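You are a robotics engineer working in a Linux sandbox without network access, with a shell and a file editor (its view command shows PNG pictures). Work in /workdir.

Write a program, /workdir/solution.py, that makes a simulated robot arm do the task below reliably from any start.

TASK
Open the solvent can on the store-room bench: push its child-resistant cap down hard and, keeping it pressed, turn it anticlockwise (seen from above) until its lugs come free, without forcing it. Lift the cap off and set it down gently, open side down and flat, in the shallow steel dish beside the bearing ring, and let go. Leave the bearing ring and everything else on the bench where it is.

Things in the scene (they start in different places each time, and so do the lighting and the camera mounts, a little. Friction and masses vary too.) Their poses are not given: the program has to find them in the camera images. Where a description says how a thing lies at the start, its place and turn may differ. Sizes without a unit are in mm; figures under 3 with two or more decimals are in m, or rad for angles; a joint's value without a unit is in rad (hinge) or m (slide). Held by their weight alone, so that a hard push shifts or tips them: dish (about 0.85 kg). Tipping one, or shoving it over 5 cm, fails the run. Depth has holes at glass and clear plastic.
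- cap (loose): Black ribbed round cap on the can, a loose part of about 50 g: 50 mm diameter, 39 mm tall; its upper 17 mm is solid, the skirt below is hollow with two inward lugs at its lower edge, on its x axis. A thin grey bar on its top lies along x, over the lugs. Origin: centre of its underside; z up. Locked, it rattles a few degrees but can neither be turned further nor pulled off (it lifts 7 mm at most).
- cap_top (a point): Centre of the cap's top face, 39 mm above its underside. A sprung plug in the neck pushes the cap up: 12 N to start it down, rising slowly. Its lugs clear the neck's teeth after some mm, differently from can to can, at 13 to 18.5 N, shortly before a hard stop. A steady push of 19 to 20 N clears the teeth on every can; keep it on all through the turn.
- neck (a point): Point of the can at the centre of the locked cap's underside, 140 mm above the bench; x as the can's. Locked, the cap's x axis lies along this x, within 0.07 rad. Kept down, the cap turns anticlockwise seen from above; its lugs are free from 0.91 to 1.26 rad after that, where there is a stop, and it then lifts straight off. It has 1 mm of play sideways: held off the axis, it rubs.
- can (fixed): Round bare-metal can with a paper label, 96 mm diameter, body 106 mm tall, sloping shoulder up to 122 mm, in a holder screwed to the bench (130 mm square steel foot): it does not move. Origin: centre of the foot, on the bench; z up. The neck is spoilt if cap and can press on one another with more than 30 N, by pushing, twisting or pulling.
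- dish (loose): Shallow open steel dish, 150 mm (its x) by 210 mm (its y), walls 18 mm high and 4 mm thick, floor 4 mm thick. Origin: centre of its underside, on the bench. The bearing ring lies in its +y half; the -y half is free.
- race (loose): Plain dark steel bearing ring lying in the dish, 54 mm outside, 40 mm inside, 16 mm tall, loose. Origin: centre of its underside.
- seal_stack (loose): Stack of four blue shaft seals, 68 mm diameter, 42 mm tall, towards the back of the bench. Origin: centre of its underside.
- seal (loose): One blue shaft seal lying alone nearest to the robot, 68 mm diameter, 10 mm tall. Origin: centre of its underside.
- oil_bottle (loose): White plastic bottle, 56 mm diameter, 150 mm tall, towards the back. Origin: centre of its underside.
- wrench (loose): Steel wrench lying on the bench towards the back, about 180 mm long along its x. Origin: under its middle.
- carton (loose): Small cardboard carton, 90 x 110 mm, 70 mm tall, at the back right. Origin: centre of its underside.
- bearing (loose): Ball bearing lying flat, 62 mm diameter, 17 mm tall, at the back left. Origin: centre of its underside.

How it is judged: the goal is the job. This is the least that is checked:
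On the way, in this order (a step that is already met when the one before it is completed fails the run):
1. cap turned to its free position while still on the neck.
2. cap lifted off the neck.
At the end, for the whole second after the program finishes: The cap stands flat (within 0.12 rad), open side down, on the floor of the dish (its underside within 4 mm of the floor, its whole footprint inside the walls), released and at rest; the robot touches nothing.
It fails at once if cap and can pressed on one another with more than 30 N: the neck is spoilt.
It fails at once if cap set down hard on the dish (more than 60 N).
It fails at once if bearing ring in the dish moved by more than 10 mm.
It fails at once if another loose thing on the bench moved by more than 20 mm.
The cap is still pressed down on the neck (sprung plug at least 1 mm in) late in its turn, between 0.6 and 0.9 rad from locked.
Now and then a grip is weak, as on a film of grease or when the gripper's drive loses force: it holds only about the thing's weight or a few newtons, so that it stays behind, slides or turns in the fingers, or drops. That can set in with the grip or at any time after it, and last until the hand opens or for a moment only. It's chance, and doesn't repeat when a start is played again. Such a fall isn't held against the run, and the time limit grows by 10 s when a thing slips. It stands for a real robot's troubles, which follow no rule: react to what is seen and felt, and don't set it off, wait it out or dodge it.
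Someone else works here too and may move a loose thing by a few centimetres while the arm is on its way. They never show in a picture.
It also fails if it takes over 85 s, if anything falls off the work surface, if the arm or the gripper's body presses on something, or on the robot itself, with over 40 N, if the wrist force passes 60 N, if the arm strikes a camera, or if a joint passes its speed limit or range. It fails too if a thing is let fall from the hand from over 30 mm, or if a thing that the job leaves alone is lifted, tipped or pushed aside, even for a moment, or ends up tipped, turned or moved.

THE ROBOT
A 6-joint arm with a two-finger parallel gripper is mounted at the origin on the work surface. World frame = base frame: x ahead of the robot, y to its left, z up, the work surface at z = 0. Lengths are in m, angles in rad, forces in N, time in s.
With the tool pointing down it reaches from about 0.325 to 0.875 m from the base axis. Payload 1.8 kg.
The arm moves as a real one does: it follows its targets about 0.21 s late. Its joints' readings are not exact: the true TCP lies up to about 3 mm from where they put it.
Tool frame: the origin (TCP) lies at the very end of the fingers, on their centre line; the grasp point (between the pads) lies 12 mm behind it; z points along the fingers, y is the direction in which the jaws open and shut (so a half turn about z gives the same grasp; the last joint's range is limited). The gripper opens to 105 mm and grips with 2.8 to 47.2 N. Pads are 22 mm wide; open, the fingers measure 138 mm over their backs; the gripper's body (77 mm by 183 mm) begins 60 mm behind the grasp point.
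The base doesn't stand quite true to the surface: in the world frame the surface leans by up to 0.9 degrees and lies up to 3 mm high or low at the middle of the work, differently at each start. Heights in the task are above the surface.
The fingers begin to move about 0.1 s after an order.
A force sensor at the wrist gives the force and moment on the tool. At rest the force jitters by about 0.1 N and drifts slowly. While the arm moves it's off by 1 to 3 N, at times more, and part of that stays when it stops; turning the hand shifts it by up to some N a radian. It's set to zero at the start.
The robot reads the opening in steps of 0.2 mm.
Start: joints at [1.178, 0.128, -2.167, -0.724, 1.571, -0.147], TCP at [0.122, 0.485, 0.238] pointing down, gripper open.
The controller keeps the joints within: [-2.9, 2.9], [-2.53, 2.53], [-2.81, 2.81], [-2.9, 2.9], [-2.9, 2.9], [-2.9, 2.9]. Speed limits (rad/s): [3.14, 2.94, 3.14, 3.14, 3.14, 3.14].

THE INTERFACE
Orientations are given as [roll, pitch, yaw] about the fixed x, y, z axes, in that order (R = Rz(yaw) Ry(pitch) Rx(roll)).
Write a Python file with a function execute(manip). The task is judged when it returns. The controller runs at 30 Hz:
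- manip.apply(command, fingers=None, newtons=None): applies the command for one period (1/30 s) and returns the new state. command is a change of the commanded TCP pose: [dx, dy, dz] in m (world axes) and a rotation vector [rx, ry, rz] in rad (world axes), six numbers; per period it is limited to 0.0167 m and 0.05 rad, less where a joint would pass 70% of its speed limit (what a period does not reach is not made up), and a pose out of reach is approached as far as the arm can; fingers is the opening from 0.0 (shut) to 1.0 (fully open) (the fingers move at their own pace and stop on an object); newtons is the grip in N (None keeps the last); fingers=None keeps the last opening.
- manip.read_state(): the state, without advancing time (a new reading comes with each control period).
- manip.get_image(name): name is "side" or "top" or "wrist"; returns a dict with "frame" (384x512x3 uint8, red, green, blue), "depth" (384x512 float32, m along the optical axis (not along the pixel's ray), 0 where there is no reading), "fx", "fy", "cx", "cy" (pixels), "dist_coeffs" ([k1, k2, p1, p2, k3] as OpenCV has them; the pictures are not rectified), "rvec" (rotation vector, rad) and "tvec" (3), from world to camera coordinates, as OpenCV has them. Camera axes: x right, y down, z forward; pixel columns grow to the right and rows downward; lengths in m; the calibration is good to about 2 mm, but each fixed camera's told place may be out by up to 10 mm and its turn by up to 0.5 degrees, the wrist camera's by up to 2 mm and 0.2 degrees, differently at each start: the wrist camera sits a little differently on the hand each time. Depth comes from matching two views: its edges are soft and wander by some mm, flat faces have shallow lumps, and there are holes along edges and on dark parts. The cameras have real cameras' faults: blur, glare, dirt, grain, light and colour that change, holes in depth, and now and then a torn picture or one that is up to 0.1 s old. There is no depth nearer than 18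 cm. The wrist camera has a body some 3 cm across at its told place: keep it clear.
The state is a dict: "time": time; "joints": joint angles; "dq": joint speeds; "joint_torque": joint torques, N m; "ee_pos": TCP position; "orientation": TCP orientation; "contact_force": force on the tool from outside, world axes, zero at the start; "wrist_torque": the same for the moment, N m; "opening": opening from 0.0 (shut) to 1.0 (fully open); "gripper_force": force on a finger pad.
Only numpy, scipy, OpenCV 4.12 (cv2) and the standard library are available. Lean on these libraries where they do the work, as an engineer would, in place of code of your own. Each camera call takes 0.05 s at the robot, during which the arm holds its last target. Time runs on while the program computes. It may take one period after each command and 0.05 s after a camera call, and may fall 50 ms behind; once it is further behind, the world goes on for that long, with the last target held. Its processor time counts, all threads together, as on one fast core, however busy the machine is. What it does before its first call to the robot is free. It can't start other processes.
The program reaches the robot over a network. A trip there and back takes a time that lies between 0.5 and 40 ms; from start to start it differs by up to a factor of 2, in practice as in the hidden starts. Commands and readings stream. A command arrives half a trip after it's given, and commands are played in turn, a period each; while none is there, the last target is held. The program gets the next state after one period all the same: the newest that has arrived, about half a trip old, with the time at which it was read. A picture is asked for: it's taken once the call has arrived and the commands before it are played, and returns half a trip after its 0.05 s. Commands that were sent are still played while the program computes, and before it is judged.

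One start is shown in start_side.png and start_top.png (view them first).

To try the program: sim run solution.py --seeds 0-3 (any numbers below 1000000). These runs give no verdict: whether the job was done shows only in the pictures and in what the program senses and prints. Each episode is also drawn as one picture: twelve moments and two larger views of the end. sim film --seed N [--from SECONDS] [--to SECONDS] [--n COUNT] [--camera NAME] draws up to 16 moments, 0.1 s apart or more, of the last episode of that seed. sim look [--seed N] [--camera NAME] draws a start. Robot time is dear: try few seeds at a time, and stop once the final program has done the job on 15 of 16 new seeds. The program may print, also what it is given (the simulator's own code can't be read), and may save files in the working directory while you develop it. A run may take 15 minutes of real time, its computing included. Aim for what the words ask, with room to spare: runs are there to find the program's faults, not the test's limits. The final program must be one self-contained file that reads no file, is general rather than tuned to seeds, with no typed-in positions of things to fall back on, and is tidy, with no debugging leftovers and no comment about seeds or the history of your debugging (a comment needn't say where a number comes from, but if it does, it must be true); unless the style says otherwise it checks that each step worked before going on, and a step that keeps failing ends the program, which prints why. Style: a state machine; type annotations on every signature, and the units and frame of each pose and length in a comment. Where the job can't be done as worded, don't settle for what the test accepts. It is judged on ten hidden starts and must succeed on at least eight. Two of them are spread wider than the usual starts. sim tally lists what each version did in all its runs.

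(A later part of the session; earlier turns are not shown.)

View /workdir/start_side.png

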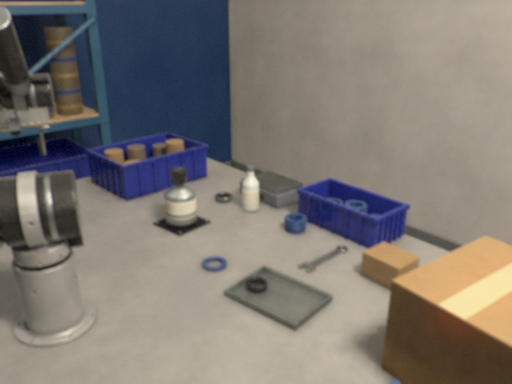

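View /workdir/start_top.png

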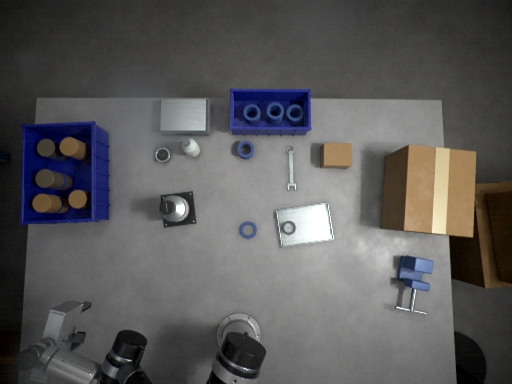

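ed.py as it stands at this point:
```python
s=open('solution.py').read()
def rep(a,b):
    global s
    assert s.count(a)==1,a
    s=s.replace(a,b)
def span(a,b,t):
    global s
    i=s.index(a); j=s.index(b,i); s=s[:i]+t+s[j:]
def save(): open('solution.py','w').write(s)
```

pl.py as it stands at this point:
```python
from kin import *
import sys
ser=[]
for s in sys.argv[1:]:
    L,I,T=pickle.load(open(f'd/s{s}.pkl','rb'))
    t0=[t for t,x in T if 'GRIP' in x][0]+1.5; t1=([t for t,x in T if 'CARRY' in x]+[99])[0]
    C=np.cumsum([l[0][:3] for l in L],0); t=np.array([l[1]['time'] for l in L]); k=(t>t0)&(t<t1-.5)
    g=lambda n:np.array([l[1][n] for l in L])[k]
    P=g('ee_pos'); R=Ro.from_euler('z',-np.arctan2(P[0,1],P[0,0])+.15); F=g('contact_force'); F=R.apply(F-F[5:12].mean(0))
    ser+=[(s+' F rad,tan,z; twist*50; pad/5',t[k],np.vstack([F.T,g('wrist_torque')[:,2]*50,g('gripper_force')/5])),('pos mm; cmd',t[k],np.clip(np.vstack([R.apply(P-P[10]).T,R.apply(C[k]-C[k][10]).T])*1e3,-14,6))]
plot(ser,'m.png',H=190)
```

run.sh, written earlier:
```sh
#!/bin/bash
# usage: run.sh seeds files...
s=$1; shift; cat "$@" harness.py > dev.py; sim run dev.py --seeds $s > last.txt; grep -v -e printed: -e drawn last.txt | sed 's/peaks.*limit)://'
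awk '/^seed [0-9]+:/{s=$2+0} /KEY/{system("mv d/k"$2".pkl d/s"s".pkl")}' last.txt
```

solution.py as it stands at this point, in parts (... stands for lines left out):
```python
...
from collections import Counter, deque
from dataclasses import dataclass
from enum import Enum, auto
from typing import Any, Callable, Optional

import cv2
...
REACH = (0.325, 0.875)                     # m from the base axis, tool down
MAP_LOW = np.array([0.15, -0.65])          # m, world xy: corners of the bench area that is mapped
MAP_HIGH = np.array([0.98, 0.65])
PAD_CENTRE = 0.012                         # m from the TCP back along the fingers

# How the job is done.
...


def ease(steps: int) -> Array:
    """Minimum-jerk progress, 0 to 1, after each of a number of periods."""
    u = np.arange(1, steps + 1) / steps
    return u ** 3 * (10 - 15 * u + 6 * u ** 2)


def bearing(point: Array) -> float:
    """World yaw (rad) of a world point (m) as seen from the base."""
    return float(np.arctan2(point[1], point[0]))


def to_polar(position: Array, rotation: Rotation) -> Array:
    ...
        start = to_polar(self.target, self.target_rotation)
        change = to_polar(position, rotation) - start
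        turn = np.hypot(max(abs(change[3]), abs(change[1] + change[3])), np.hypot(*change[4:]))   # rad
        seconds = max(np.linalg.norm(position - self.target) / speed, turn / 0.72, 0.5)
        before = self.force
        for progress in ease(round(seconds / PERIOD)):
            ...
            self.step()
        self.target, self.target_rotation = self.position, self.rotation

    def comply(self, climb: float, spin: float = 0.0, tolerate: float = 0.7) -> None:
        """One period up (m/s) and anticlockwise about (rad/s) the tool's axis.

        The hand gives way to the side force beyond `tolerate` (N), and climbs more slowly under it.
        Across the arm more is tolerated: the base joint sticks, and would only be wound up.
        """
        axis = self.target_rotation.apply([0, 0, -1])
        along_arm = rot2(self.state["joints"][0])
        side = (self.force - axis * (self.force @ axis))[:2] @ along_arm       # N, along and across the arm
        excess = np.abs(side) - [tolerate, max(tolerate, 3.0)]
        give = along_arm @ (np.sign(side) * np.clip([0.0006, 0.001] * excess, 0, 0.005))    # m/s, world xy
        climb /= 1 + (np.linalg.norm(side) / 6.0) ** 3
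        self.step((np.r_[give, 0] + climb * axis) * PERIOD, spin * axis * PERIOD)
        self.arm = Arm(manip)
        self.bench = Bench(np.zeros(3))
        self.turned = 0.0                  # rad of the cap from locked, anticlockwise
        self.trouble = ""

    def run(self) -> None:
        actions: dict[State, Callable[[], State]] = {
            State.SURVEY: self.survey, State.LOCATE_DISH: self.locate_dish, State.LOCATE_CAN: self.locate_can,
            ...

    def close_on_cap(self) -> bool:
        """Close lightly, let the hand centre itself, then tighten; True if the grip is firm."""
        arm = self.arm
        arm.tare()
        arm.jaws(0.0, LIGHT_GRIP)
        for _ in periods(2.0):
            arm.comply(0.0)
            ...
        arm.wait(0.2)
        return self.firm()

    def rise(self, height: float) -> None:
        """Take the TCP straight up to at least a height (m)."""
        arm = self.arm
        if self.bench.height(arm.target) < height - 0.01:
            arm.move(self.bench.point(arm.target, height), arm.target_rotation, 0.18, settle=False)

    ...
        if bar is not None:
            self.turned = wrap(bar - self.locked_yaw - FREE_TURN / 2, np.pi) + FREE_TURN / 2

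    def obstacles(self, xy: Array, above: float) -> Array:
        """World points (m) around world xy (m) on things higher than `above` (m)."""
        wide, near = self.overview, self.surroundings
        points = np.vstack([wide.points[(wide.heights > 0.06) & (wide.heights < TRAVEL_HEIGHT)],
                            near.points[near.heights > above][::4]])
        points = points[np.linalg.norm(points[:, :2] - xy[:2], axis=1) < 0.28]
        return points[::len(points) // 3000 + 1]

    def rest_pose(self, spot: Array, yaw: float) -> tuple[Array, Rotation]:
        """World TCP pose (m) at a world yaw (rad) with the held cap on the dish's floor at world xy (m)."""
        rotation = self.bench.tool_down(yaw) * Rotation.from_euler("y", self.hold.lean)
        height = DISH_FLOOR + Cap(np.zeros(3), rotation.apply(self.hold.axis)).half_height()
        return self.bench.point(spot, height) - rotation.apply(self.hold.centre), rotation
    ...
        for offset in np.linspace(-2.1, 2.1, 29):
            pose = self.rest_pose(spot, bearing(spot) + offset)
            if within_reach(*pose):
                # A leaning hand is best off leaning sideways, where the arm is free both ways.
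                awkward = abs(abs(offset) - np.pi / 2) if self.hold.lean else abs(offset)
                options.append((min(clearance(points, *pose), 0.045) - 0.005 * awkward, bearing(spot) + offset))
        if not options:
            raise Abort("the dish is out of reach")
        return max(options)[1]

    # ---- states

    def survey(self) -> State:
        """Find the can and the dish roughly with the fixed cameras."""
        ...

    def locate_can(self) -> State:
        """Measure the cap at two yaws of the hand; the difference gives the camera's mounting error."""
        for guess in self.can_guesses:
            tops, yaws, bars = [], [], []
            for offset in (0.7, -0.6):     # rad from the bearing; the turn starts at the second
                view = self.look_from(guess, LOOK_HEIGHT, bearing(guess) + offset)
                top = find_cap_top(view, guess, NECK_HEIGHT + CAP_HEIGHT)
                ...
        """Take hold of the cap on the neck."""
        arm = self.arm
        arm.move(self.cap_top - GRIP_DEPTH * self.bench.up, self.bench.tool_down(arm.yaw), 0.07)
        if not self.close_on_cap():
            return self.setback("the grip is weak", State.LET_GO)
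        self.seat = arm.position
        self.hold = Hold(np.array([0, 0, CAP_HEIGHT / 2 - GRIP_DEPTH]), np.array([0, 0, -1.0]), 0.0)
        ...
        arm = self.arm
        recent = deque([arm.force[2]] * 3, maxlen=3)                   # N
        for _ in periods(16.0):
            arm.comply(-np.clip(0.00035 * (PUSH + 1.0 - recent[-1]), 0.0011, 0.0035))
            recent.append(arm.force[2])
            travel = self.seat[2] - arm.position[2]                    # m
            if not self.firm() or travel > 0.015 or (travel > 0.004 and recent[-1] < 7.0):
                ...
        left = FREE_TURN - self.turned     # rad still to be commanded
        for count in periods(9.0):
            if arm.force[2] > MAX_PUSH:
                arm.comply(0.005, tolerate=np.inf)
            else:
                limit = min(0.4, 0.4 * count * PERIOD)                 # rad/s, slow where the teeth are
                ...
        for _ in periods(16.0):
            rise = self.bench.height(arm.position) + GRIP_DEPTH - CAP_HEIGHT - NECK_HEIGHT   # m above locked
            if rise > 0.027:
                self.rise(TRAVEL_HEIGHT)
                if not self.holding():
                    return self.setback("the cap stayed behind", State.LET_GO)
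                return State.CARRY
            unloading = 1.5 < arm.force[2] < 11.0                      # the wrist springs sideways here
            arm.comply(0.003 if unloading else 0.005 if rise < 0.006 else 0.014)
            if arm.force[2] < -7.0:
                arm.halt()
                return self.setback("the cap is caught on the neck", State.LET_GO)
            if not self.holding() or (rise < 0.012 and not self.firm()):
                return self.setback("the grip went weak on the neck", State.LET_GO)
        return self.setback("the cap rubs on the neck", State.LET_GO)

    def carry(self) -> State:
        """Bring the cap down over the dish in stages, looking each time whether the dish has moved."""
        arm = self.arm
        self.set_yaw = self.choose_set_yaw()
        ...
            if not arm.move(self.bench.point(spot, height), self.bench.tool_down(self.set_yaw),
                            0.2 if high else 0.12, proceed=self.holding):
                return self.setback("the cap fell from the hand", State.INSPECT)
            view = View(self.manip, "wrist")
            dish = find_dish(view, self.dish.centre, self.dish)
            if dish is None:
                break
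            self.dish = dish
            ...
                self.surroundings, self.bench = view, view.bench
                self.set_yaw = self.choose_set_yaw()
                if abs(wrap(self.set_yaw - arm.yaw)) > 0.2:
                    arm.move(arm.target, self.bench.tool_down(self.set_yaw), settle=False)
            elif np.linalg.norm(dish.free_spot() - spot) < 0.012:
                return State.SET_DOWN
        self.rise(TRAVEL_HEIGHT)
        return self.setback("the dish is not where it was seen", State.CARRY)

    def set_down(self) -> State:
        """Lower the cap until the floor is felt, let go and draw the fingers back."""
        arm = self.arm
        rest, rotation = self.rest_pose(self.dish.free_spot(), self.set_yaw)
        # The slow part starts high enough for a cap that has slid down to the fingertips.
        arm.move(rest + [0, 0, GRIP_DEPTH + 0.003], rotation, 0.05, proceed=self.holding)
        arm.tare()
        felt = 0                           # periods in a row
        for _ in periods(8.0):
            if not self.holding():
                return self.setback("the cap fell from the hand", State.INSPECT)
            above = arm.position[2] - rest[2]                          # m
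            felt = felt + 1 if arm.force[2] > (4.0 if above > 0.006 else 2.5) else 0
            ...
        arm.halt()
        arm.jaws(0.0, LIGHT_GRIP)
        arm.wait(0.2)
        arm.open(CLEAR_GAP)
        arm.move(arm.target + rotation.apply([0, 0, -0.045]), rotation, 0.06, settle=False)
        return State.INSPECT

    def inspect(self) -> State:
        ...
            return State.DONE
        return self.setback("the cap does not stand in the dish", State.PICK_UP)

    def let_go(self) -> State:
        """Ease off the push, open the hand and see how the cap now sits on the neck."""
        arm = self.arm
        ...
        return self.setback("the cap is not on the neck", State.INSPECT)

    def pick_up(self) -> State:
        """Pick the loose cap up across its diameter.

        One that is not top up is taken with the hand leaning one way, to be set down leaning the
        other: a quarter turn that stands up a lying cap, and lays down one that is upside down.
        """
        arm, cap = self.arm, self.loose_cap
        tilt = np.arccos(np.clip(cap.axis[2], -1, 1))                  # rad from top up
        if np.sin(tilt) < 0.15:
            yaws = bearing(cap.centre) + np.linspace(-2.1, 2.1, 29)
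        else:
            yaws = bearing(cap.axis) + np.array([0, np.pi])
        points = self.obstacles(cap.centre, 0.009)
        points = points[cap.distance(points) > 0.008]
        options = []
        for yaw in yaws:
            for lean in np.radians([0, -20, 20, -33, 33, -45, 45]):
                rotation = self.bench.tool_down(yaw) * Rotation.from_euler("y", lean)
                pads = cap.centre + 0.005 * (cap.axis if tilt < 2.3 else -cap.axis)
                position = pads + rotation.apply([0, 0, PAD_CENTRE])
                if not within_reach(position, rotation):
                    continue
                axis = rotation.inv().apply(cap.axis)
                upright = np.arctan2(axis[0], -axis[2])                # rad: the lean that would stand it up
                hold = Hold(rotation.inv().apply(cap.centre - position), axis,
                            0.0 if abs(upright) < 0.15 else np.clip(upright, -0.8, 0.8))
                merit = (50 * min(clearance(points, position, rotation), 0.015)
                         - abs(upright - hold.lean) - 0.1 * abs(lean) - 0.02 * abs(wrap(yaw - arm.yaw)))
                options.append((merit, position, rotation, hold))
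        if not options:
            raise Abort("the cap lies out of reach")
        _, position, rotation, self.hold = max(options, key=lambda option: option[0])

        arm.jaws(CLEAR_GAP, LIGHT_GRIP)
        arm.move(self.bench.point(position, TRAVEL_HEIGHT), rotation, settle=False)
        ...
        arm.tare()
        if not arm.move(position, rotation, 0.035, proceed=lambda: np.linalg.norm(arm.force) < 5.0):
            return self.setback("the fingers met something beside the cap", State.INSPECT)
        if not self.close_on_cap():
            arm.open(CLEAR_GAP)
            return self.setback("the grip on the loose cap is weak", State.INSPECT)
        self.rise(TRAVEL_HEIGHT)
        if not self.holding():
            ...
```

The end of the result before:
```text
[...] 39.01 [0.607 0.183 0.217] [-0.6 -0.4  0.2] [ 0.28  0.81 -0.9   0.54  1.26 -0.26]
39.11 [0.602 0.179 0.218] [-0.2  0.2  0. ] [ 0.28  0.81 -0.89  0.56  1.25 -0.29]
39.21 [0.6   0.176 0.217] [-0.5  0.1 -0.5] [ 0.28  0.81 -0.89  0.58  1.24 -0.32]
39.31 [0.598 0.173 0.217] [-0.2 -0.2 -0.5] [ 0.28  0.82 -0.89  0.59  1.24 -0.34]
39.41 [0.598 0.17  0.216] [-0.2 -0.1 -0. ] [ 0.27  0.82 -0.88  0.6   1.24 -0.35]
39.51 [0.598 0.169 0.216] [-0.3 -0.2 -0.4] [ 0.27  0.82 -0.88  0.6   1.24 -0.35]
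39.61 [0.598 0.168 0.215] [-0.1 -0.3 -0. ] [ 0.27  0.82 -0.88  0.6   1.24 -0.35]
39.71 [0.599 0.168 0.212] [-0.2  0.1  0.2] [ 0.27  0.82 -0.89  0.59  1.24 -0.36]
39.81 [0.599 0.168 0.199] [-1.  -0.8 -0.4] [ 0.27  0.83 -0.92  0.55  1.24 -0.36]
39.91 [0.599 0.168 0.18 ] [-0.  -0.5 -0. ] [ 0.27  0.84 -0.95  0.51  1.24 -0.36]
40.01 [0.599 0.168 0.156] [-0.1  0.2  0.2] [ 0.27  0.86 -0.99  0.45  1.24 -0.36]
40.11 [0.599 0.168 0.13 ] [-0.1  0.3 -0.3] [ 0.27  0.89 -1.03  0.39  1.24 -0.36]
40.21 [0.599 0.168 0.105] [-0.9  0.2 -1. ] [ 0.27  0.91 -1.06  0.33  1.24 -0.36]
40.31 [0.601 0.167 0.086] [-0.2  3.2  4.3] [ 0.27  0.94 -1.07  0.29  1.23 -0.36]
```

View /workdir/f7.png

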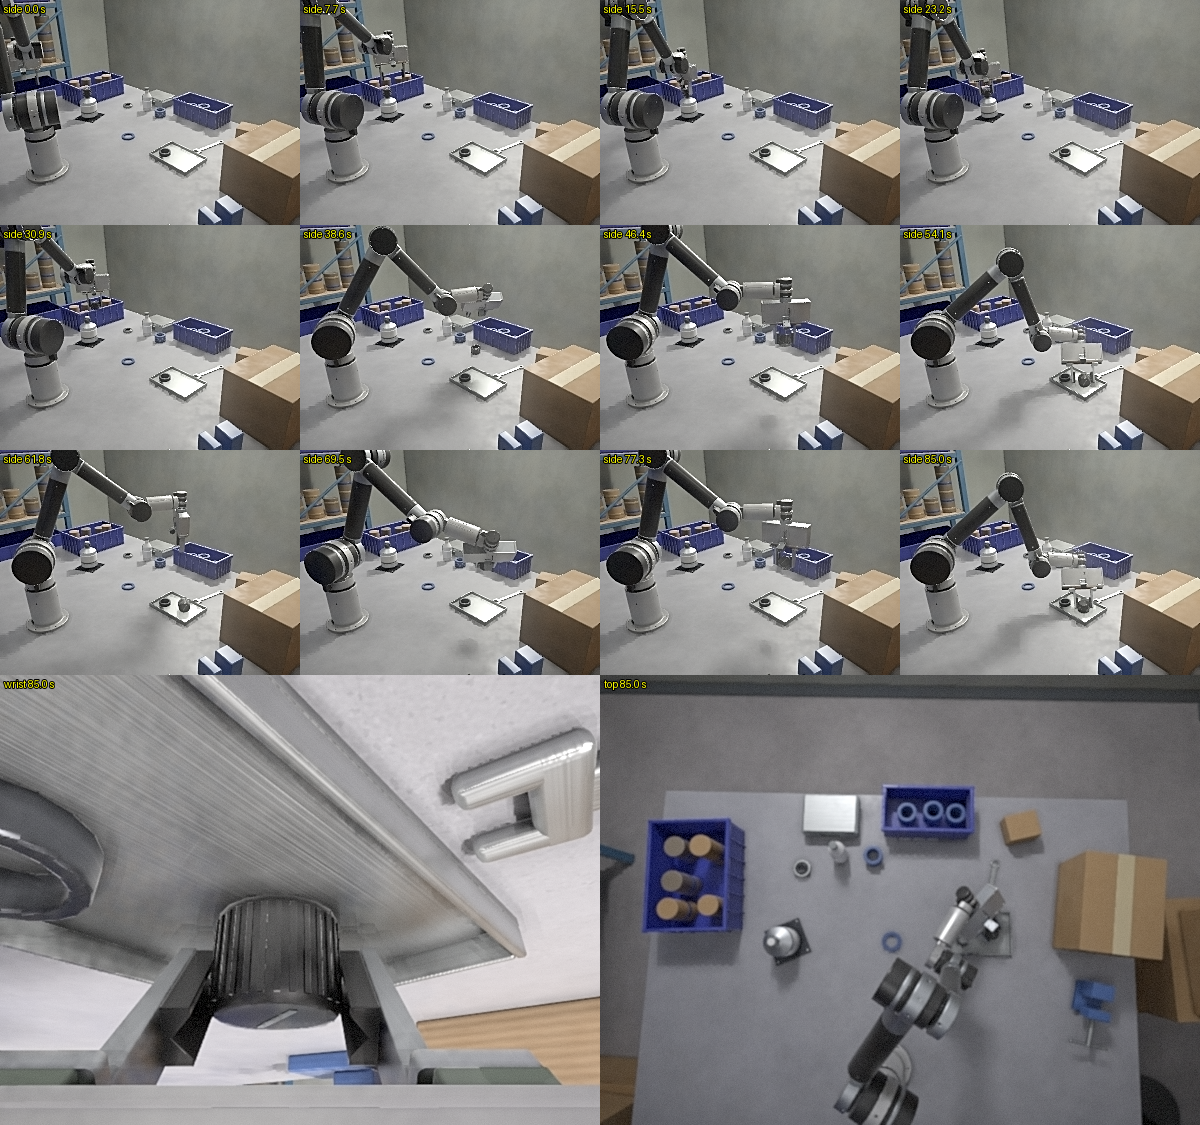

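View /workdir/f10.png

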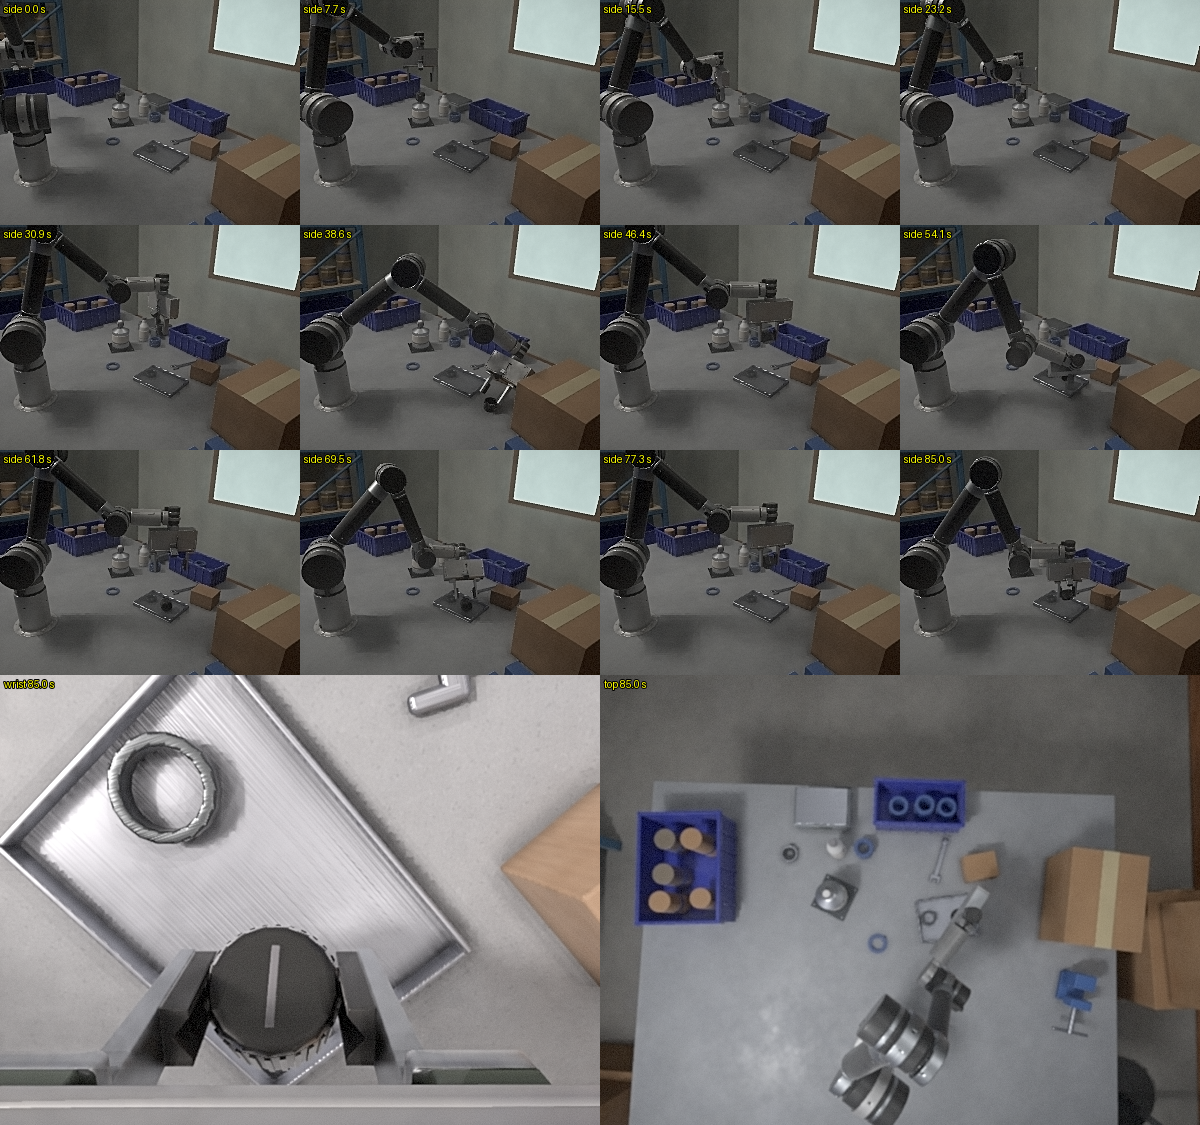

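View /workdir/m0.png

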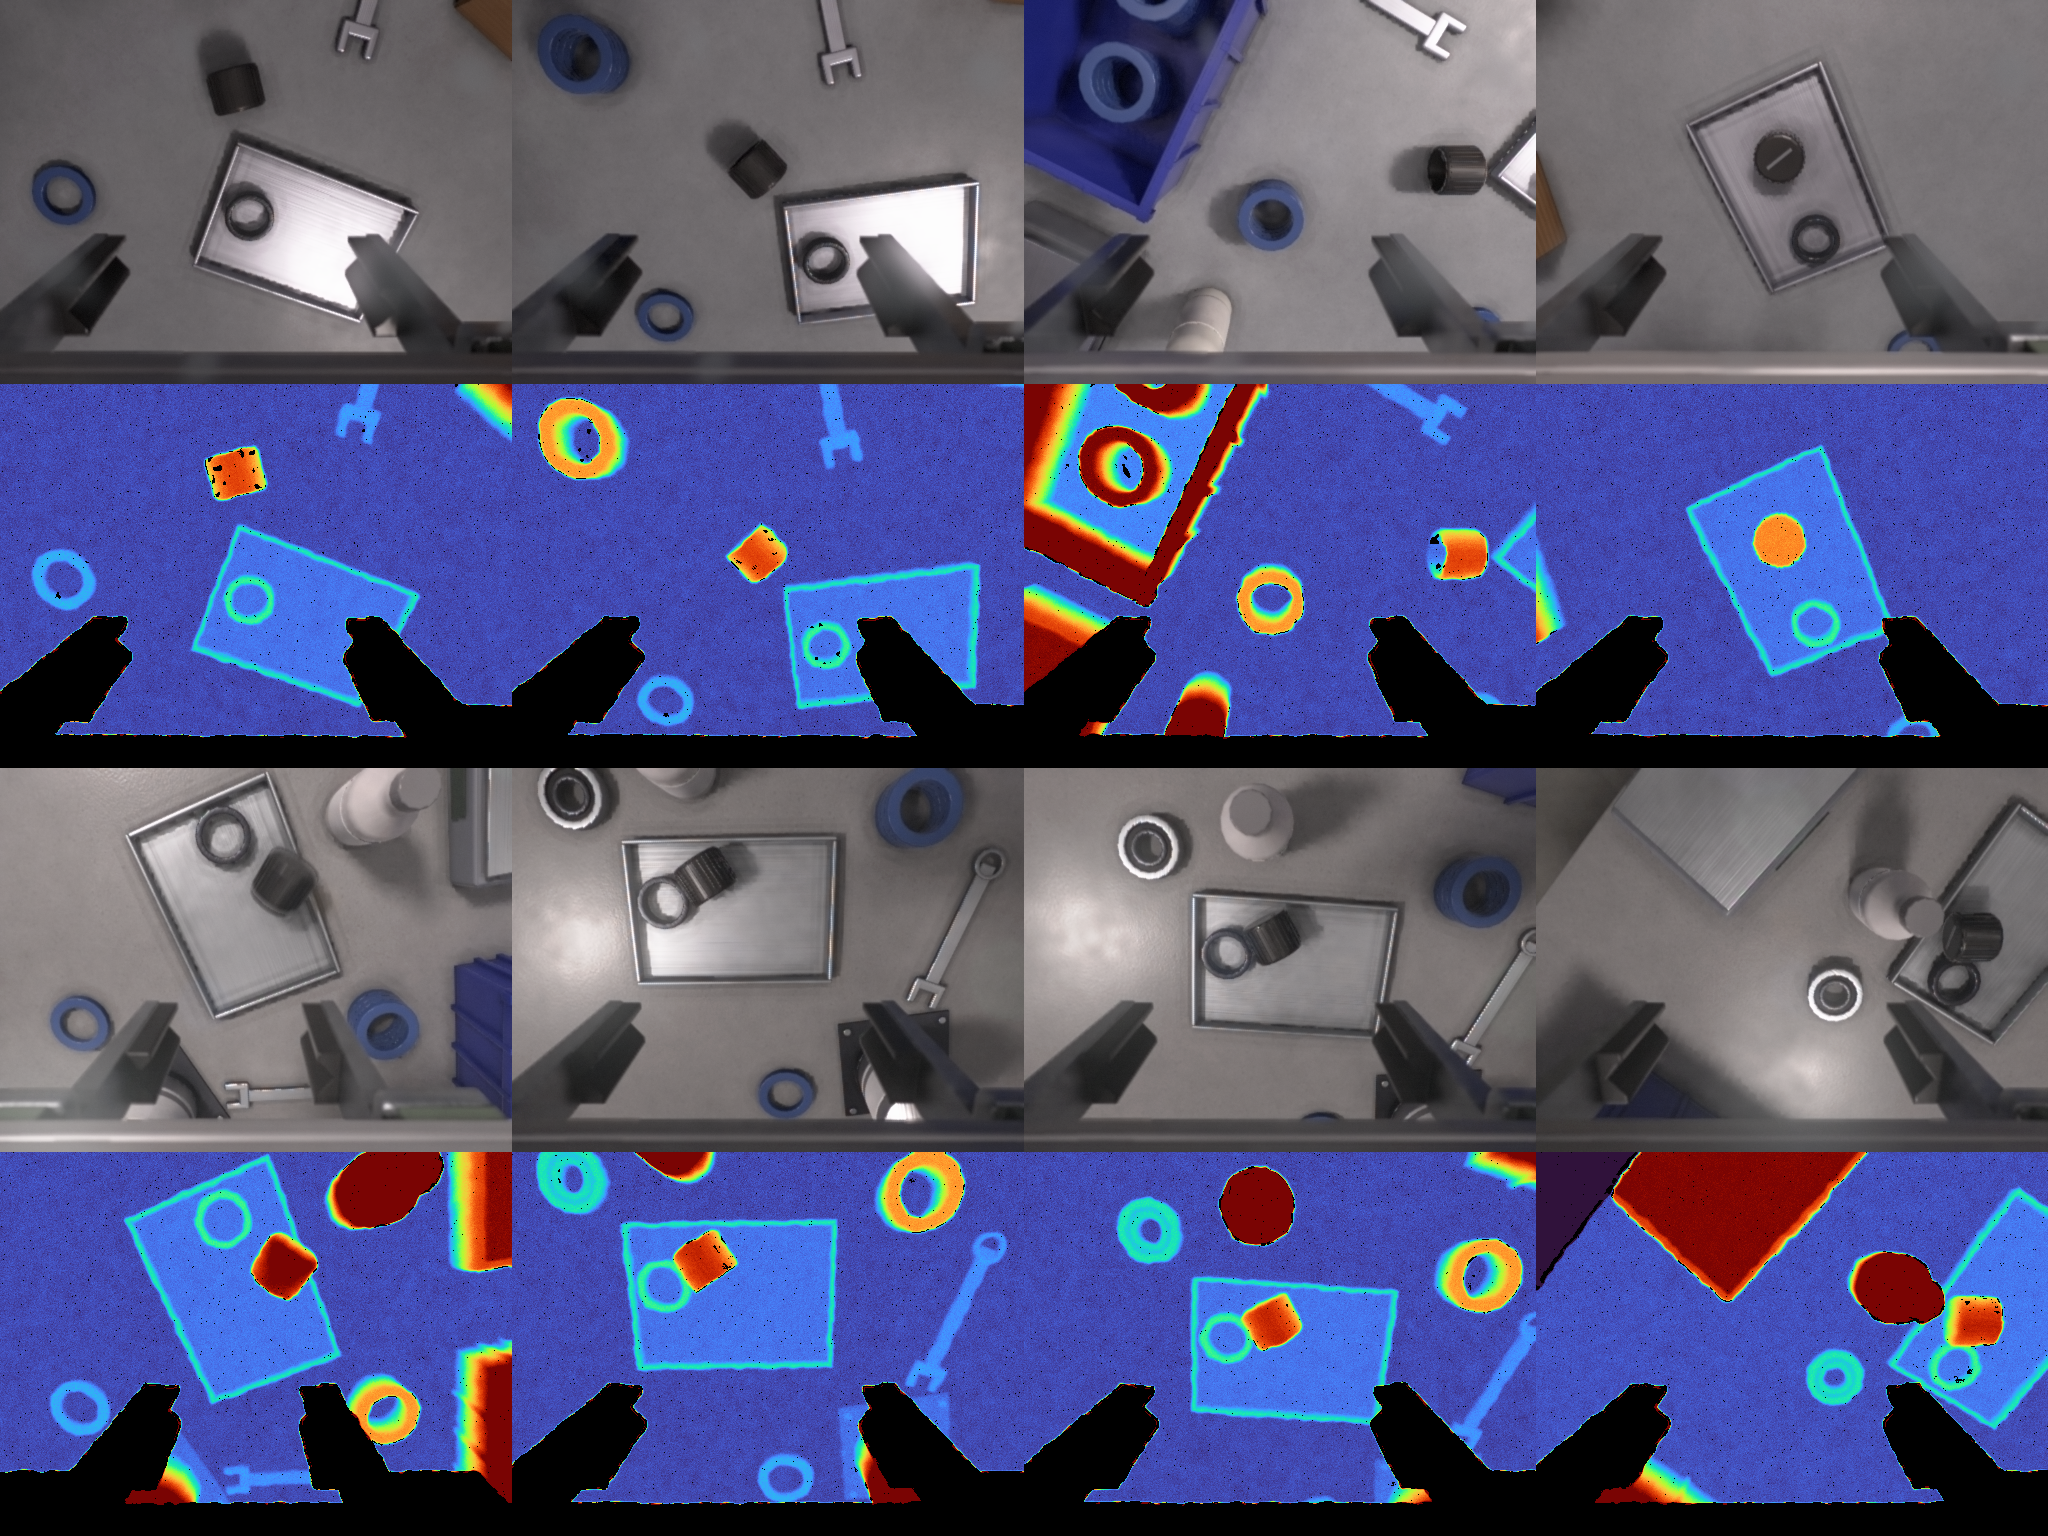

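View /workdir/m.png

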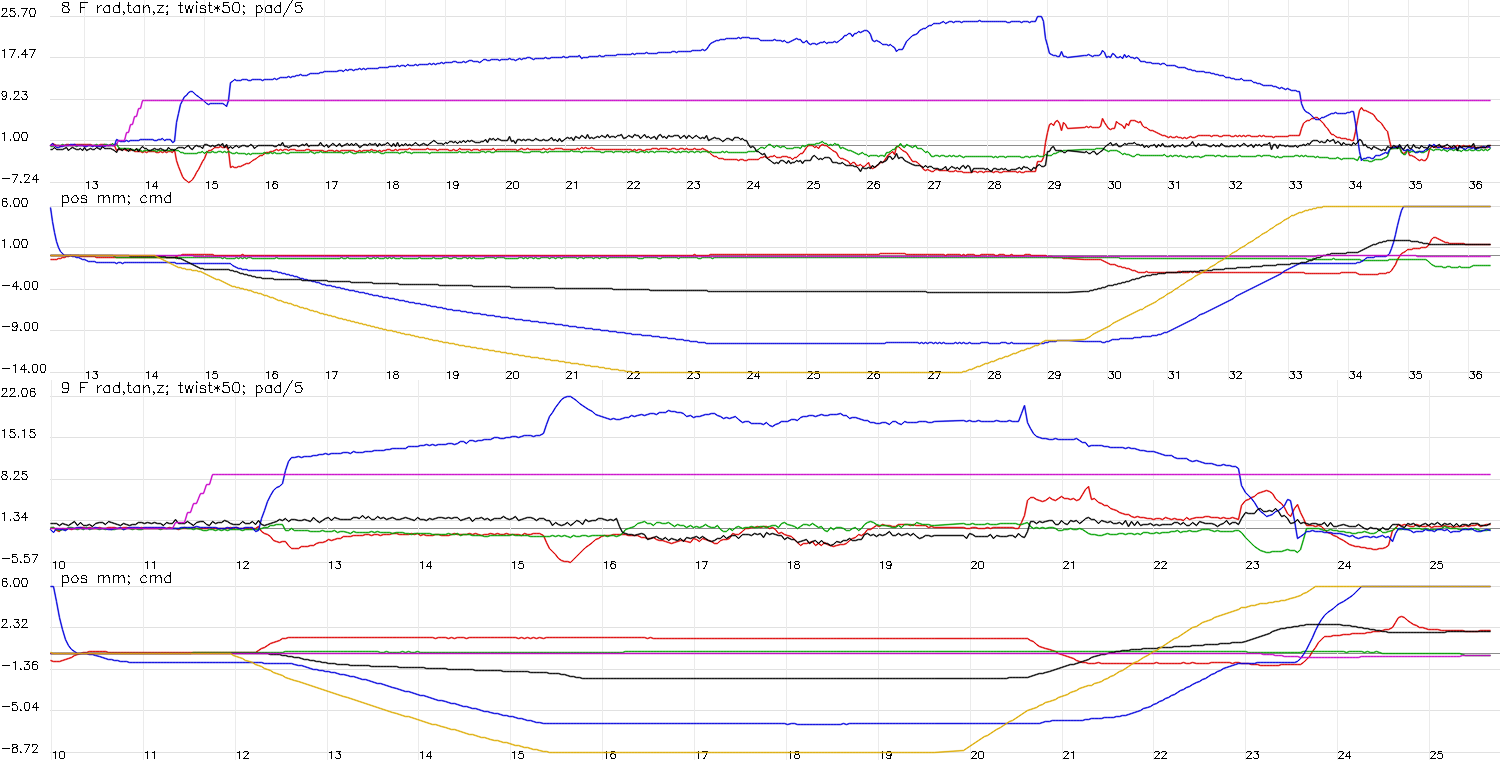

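```bash
cd /workdir; python3 - <<'E'
from ed import *
span('    """Minimum-jerk','\n\n\ndef bearing','''    """Smooth progress, 0 to 1, after each of a number of periods."""
    return (1 - np.cos(np.pi * np.arange(1, steps + 1) / steps)) / 2''')
rep("turn / 0.72","turn / 0.88")
rep("def comply(self, climb: float, spin: float = 0.0, tolerate: float = 0.7) -> None:",
    "def comply(self, climb: float, spin: float = 0.0, tolerate: float = 0.7, slant: float = 0.0) -> None:")
rep('''would only be wound up.
''','''would only be wound up.
        `slant` adds that share of the climb as motion away from the base.
''')
span("        give = along_arm","\n\n# ------",'''        give = np.sign(side) * np.clip([0.0006, 0.001] * excess, 0, 0.005)     # m/s, along and across the arm
        climb /= 1 + (np.linalg.norm(side) / 6.0) ** 3
        sideways = along_arm @ (give + [slant * climb, 0])                     # m/s, world xy
        self.step((np.r_[sideways, 0] + climb * axis) * PERIOD, spin * axis * PERIOD)

    def raise_shoulder(self, rate: float) -> None:
        """One period of pivoting up about the shoulder (rad/s): the way to ease a push without a spike."""
        pivot = np.r_[rot2(self.state["joints"][0]) @ [0, -rate * PERIOD], 0]  # rad, world axes
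        self.step(np.cross(pivot, self.target - SHOULDER_JOINT), pivot)
''')
rep("PAD_CENTRE = 0.012 ","SHOULDER_JOINT = np.array([0, 0, 0.061])   # m, world\nPAD_CENTRE = 0.012 ")
rep('''            arm.comply(-np.clip(0.00035 * (PUSH + 1.0 - recent[-1]), 0.0011, 0.0035))
''','''            # The wrist bends outwards as the load comes on; a slant inwards keeps the cap on the axis.
            speed = np.clip(0.00035 * (PUSH + 1.0 - recent[-1]), 0.0011, 0.0028)   # m/s
            arm.comply(-speed, slant=0.8 if recent[-1] < 11.0 else 0.1)
''')
rep("arm.comply(0.005, tolerate=np.inf)","arm.raise_shoulder(0.02)")
rep('''        arm = self.arm
        for _ in periods(16.0):
            rise =''','''        arm = self.arm
        self.slacken()
        for _ in periods(16.0):
            rise =''')
rep('''        arm = self.arm
        for _ in periods(6.0):''','''        arm = self.arm
        self.slacken()
        for _ in periods(6.0):''')
rep('''    def rise(self''','''    def slacken(self) -> None:
        """If the cap is pressed, give the shoulder a head start on the way up."""
        if self.arm.force[2] > 12.0:
            for _ in periods(0.2):
                self.arm.raise_shoulder(0.03)

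    def rise(self''')
span("    def obstacles","    def rest_pose",'''    def obstacles(self, xy: Array, above: float) -> Array:
        """World points (m) around world xy (m) on and under things higher than `above` (m)."""
        wide, near = self.overview, self.surroundings
        points = np.vstack([wide.points[(wide.heights > 0.06) & (wide.heights < TRAVEL_HEIGHT)],
                            near.points[near.heights > above][::4]])
        points = points[np.linalg.norm(points[:, :2] - xy[:2], axis=1) < 0.28]
        points = points[::len(points) // 2000 + 1]
        under = np.vstack([points - [0, 0, 0.05], points - [0, 0, 0.10]])
        return np.vstack([points, under[self.bench.height(under) > 0.03]])

''')
span("                # A leaning hand is best","        return max(options)[1]",'''                # A leaning hand is best off leaning sideways, where the arm is free both ways.
                awkward = abs(abs(offset) - np.pi / 2) if self.hold.lean else abs(offset)
                awkward += 0.5 * abs(offset - wrap(self.arm.yaw - bearing(self.arm.position)))
                room = clearance(points, *pose)
                if room > 0.005:
                    options.append((min(room, 0.04) - 0.005 * awkward, bearing(spot) + offset))
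        if not options:
            raise Abort("the hand cannot get at the dish")
''')
rep('''        for guess in self.can_guesses:
            tops, yaws, bars = [], [], []
''','''        for rough in self.can_guesses:
            guess, tops, yaws, bars = rough, [], [], []
''')
rep('''bars[-1]
                return''','''bars[-1]
                self.overview.points[:, :2] += self.cap_top[:2] - rough    # the top camera's error
                return''')
rep("    # ---- states\n",'''    def search_cap(self) -> Optional[Cap]:
        """Look for the loose cap below the hand, then more widely; `surroundings` is its close view."""
        arm = self.arm
        here = arm.position[:2]
        view = self.look_from(here - rot2(arm.yaw) @ [0.02, 0], TRAVEL_HEIGHT, arm.yaw)
        cap = find_loose_cap(view, self.overview)
        for angle in bearing(here) + np.array([0.0, -0.6, 0.6]):       # rad, world
            if cap is None:
                view = self.look_from(rot2(angle) @ [np.hypot(*here) - 0.05, 0], 0.36, angle)
                cap = find_loose_cap(view, self.overview)
        if cap is not None and np.linalg.norm(self.bench.point(cap.centre, TRAVEL_HEIGHT) - arm.position) > 0.11:
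            view = self.look_from(cap.centre, TRAVEL_HEIGHT, bearing(cap.centre))
            cap = find_loose_cap(view, self.overview)
        self.surroundings = view
        return cap

    def top_direction(self, cap: Cap) -> Array:
        """Unit vector (world) to the closed end of a cap that has just been found."""
        if cap.axis[2] > 0.7:
            return cap.axis if cap.shows_top(self.surroundings) else -cap.axis
        if abs(cap.axis @ self.left_axis) > 0.9:
            return cap.axis * np.sign(cap.axis @ self.left_axis)
        # On its side: look at the end further from the base, from aslant and past the fingers.
        if cap.axis[2] < 0.2 and cap.axis[:2] @ cap.centre[:2] < 0:
            cap = Cap(cap.centre, -cap.axis)
        place = cap.centre[:2] + rot2(bearing(cap.axis)) @ [0.19, 0]
        yaw = bearing(place) + wrap(bearing(cap.axis) + np.pi / 2 - bearing(place), np.pi)
        return cap.axis if cap.shows_top(self.look_from(place, LOOK_HEIGHT, yaw)) else -cap.axis

    def grasps(self, cap: Cap) -> Iterator[tuple[Array, Rotation]]:
        """World TCP poses (m) that take a loose cap across its diameter or, on its side, by its ends."""
        on_end = abs(cap.axis[2]) > np.cos(0.15)
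        yaws = bearing(cap.centre) + np.linspace(-2, 2, 15) if on_end else bearing(cap.axis) + np.array([0, np.pi])
        pads = cap.centre + 0.005 * (cap.axis if cap.axis[2] > -0.7 else -cap.axis)
        for yaw, lean, higher in product(yaws, np.radians([0, -20, 20, -33, 33, -45, 45]), (0, 0.007)):
            rotation = self.bench.tool_down(yaw) * Rotation.from_euler("y", lean)
            yield pads + rotation.apply([0, 0, PAD_CENTRE - higher]), rotation
        if abs(cap.axis[2]) < 0.2:
            for yaw in yaws + np.pi / 2:   # fingertips at the axis, so that a pad meets the open end's rim
                yield cap.centre + [0, 0, 0.002], self.bench.tool_down(yaw)

    # ---- states
''')
rep("from typing import Any, Callable, Optional","from itertools import product\nfrom typing import Any, Callable, Iterator, Optional")
rep('''        self.trouble = ""

''','''        self.left_axis = np.zeros(3)       # unit vector (world) to the cap's top as just set down, else zero
        self.trouble = ""

''')
rep('''        arm.open(CLEAR_GAP)
        arm.move(arm.target''','''        arm.open(CLEAR_GAP)
        self.left_axis = rotation.apply(self.hold.axis)
        arm.move(arm.target''')
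span("        arm = self.arm\n        here = arm.position[:2]\n        self.rise","    def let_go",'''        self.rise(TRAVEL_HEIGHT)
        self.arm.open(FULL_OPENING)
        cap = self.search_cap()
        if cap is None:
            return self.setback("the cap is not to be seen on the bench", State.LET_GO)
        self.bench = self.surroundings.bench
        self.dish = find_dish(self.surroundings, self.dish.centre, self.dish) or self.dish
        inside = rim_distance(self.dish.local(cap.centre)) < -CAP_RADIUS
        on_floor = abs(self.bench.height(cap.centre) - CAP_HEIGHT / 2 - DISH_FLOOR) < 0.003
        self.loose_cap = Cap(self.corrected(cap.centre), self.top_direction(cap))
        if inside and on_floor and self.loose_cap.axis @ self.bench.up > np.cos(0.08):
            return State.DONE
        return self.setback("the cap does not stand in the dish", State.PICK_UP)

''')
rep("Pick the loose cap up across its diameter.","Pick the loose cap up with a grasp that is clear of everything else.")
span("        tilt = np.arccos","        _, position, rotation, self.hold",'''        points = self.obstacles(cap.centre, 0.009)
        points = points[cap.distance(np.c_[points[:, :2], np.maximum(points[:, 2], cap.centre[2])]) > 0.006]
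        tall = points[self.bench.height(points) > 0.06]
        options = []
        for position, rotation in self.grasps(cap):
            if not within_reach(position, rotation):
                continue
            room = min(clearance(points, position, rotation), clearance(tall, position, rotation) - 0.01)
            if room < 0.002:
                continue
            axis = rotation.inv().apply(cap.axis)
            upright = np.arctan2(axis[0], -axis[2]) if abs(axis[1]) < 0.5 else 0.0     # rad of lean
            hold = Hold(rotation.inv().apply(cap.centre - position), axis,
                        0.0 if abs(upright) < 0.15 else np.clip(upright, -0.8, 0.8))
            tilt_left = np.arccos(np.clip(-axis[2], -1, 1)) - abs(hold.lean)           # rad from top up
            effort = (rotation * arm.rotation.inv()).magnitude() + abs(hold.lean)      # rad
            options.append((30 * min(room, 0.008) - tilt_left - 0.06 * effort - 10 * position[2],
                            position, rotation, hold))
        if not options:
            raise Abort("the cap lies where the hand cannot get at it")
''')
rep('''        if not self.close_on_cap():
            arm.open''','''        self.left_axis = np.zeros(3)
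        if not self.close_on_cap():
            arm.open''')
rep('''            view = View(self.manip, "wrist")
            dish = find_dish(view, self.dish.centre, self.dish)
            if dish is None:''','''            view = View(self.manip, "wrist")
            dish = find_dish(view, self.dish.centre, self.dish)
            if dish is None:''')
rep("arm.move(arm.target, self.bench.tool_down(self.set_yaw), settle=False)","arm.move(arm.target, self.bench.tool_down(self.set_yaw), settle=False, proceed=self.holding)")
save()
E
./run.sh 7-10 solution.py f_drop.py; python3 pl.py 7 8 9 10
```

View /workdir/m.png

```text
seed 7: ran (63.78 s, 0.5 s of it while the program computed)
   {'wrist_N': 21.42, 'joint_speed': 0.43}
    KEY 278940 0.0 s SURVEY | 1.1 s LOCATE_DISH | 4.9 s LOCATE_CAN | 11.0 s GRIP | 14.3 s PRESS | 18.0 s TURN | 21.7 s LIFT | 28.8 s CARRY | the cap fell from the hand | 31.4 s INSPECT | the cap does not stand in the dish | 34.7 s PICK_UP | 41.9 s CARRY | 46.2 s SET_DOWN | 53.0 s INSPECT | the cap does not stand in the dish | 56.0 s PICK_UP | 62.4 s CARRY | Stopped: the hand cannot get at the dish.
seed 8: ran (49.48 s, 0.28 s of it while the program computed)
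   {'wrist_N': 21.39, 'joint_speed': 0.45}
    KEY 440090 0.0 s SURVEY | 1.1 s LOCATE_DISH | 4.7 s LOCATE_CAN | 10.3 s GRIP | 13.6 s PRESS | 21.3 s TURN | 25.0 s LIFT | 32.4 s CARRY | the cap fell from the hand | 35.1 s INSPECT | the cap does not stand in the dish | 40.6 s PICK_UP | 48.1 s CARRY | Stopped: the hand cannot get at the dish.
seed 9: ran (29.62 s, 0.3 s of it while the program computed)
   {'wrist_N': 23.15, 'joint_speed': 0.42}
    KEY 496124 0.0 s SURVEY | 1.2 s LOCATE_DISH | 3.8 s LOCATE_CAN | 8.2 s GRIP | 11.6 s PRESS | 15.6 s TURN | 19.4 s LIFT | 26.1 s CARRY | Stopped: the hand cannot get at the dish.
seed 10: ran (57.63 s, 0.43 s of it while the program computed)
   {'wrist_N': 20.51, 'joint_speed': 0.43}
    KEY 542770 0.0 s SURVEY | 1.2 s LOCATE_DISH | 4.7 s LOCATE_CAN | 9.8 s GRIP | 13.1 s PRESS | 17.2 s TURN | 20.9 s LIFT | 27.8 s CARRY | the cap fell from the hand | 30.4 s INSPECT | the cap does not stand in the dish | 35.9 s PICK_UP | 43.5 s CARRY | 47.5 s SET_DOWN | 52.9 s INSPECT | Done: the cap stands in the dish.
4 run
```

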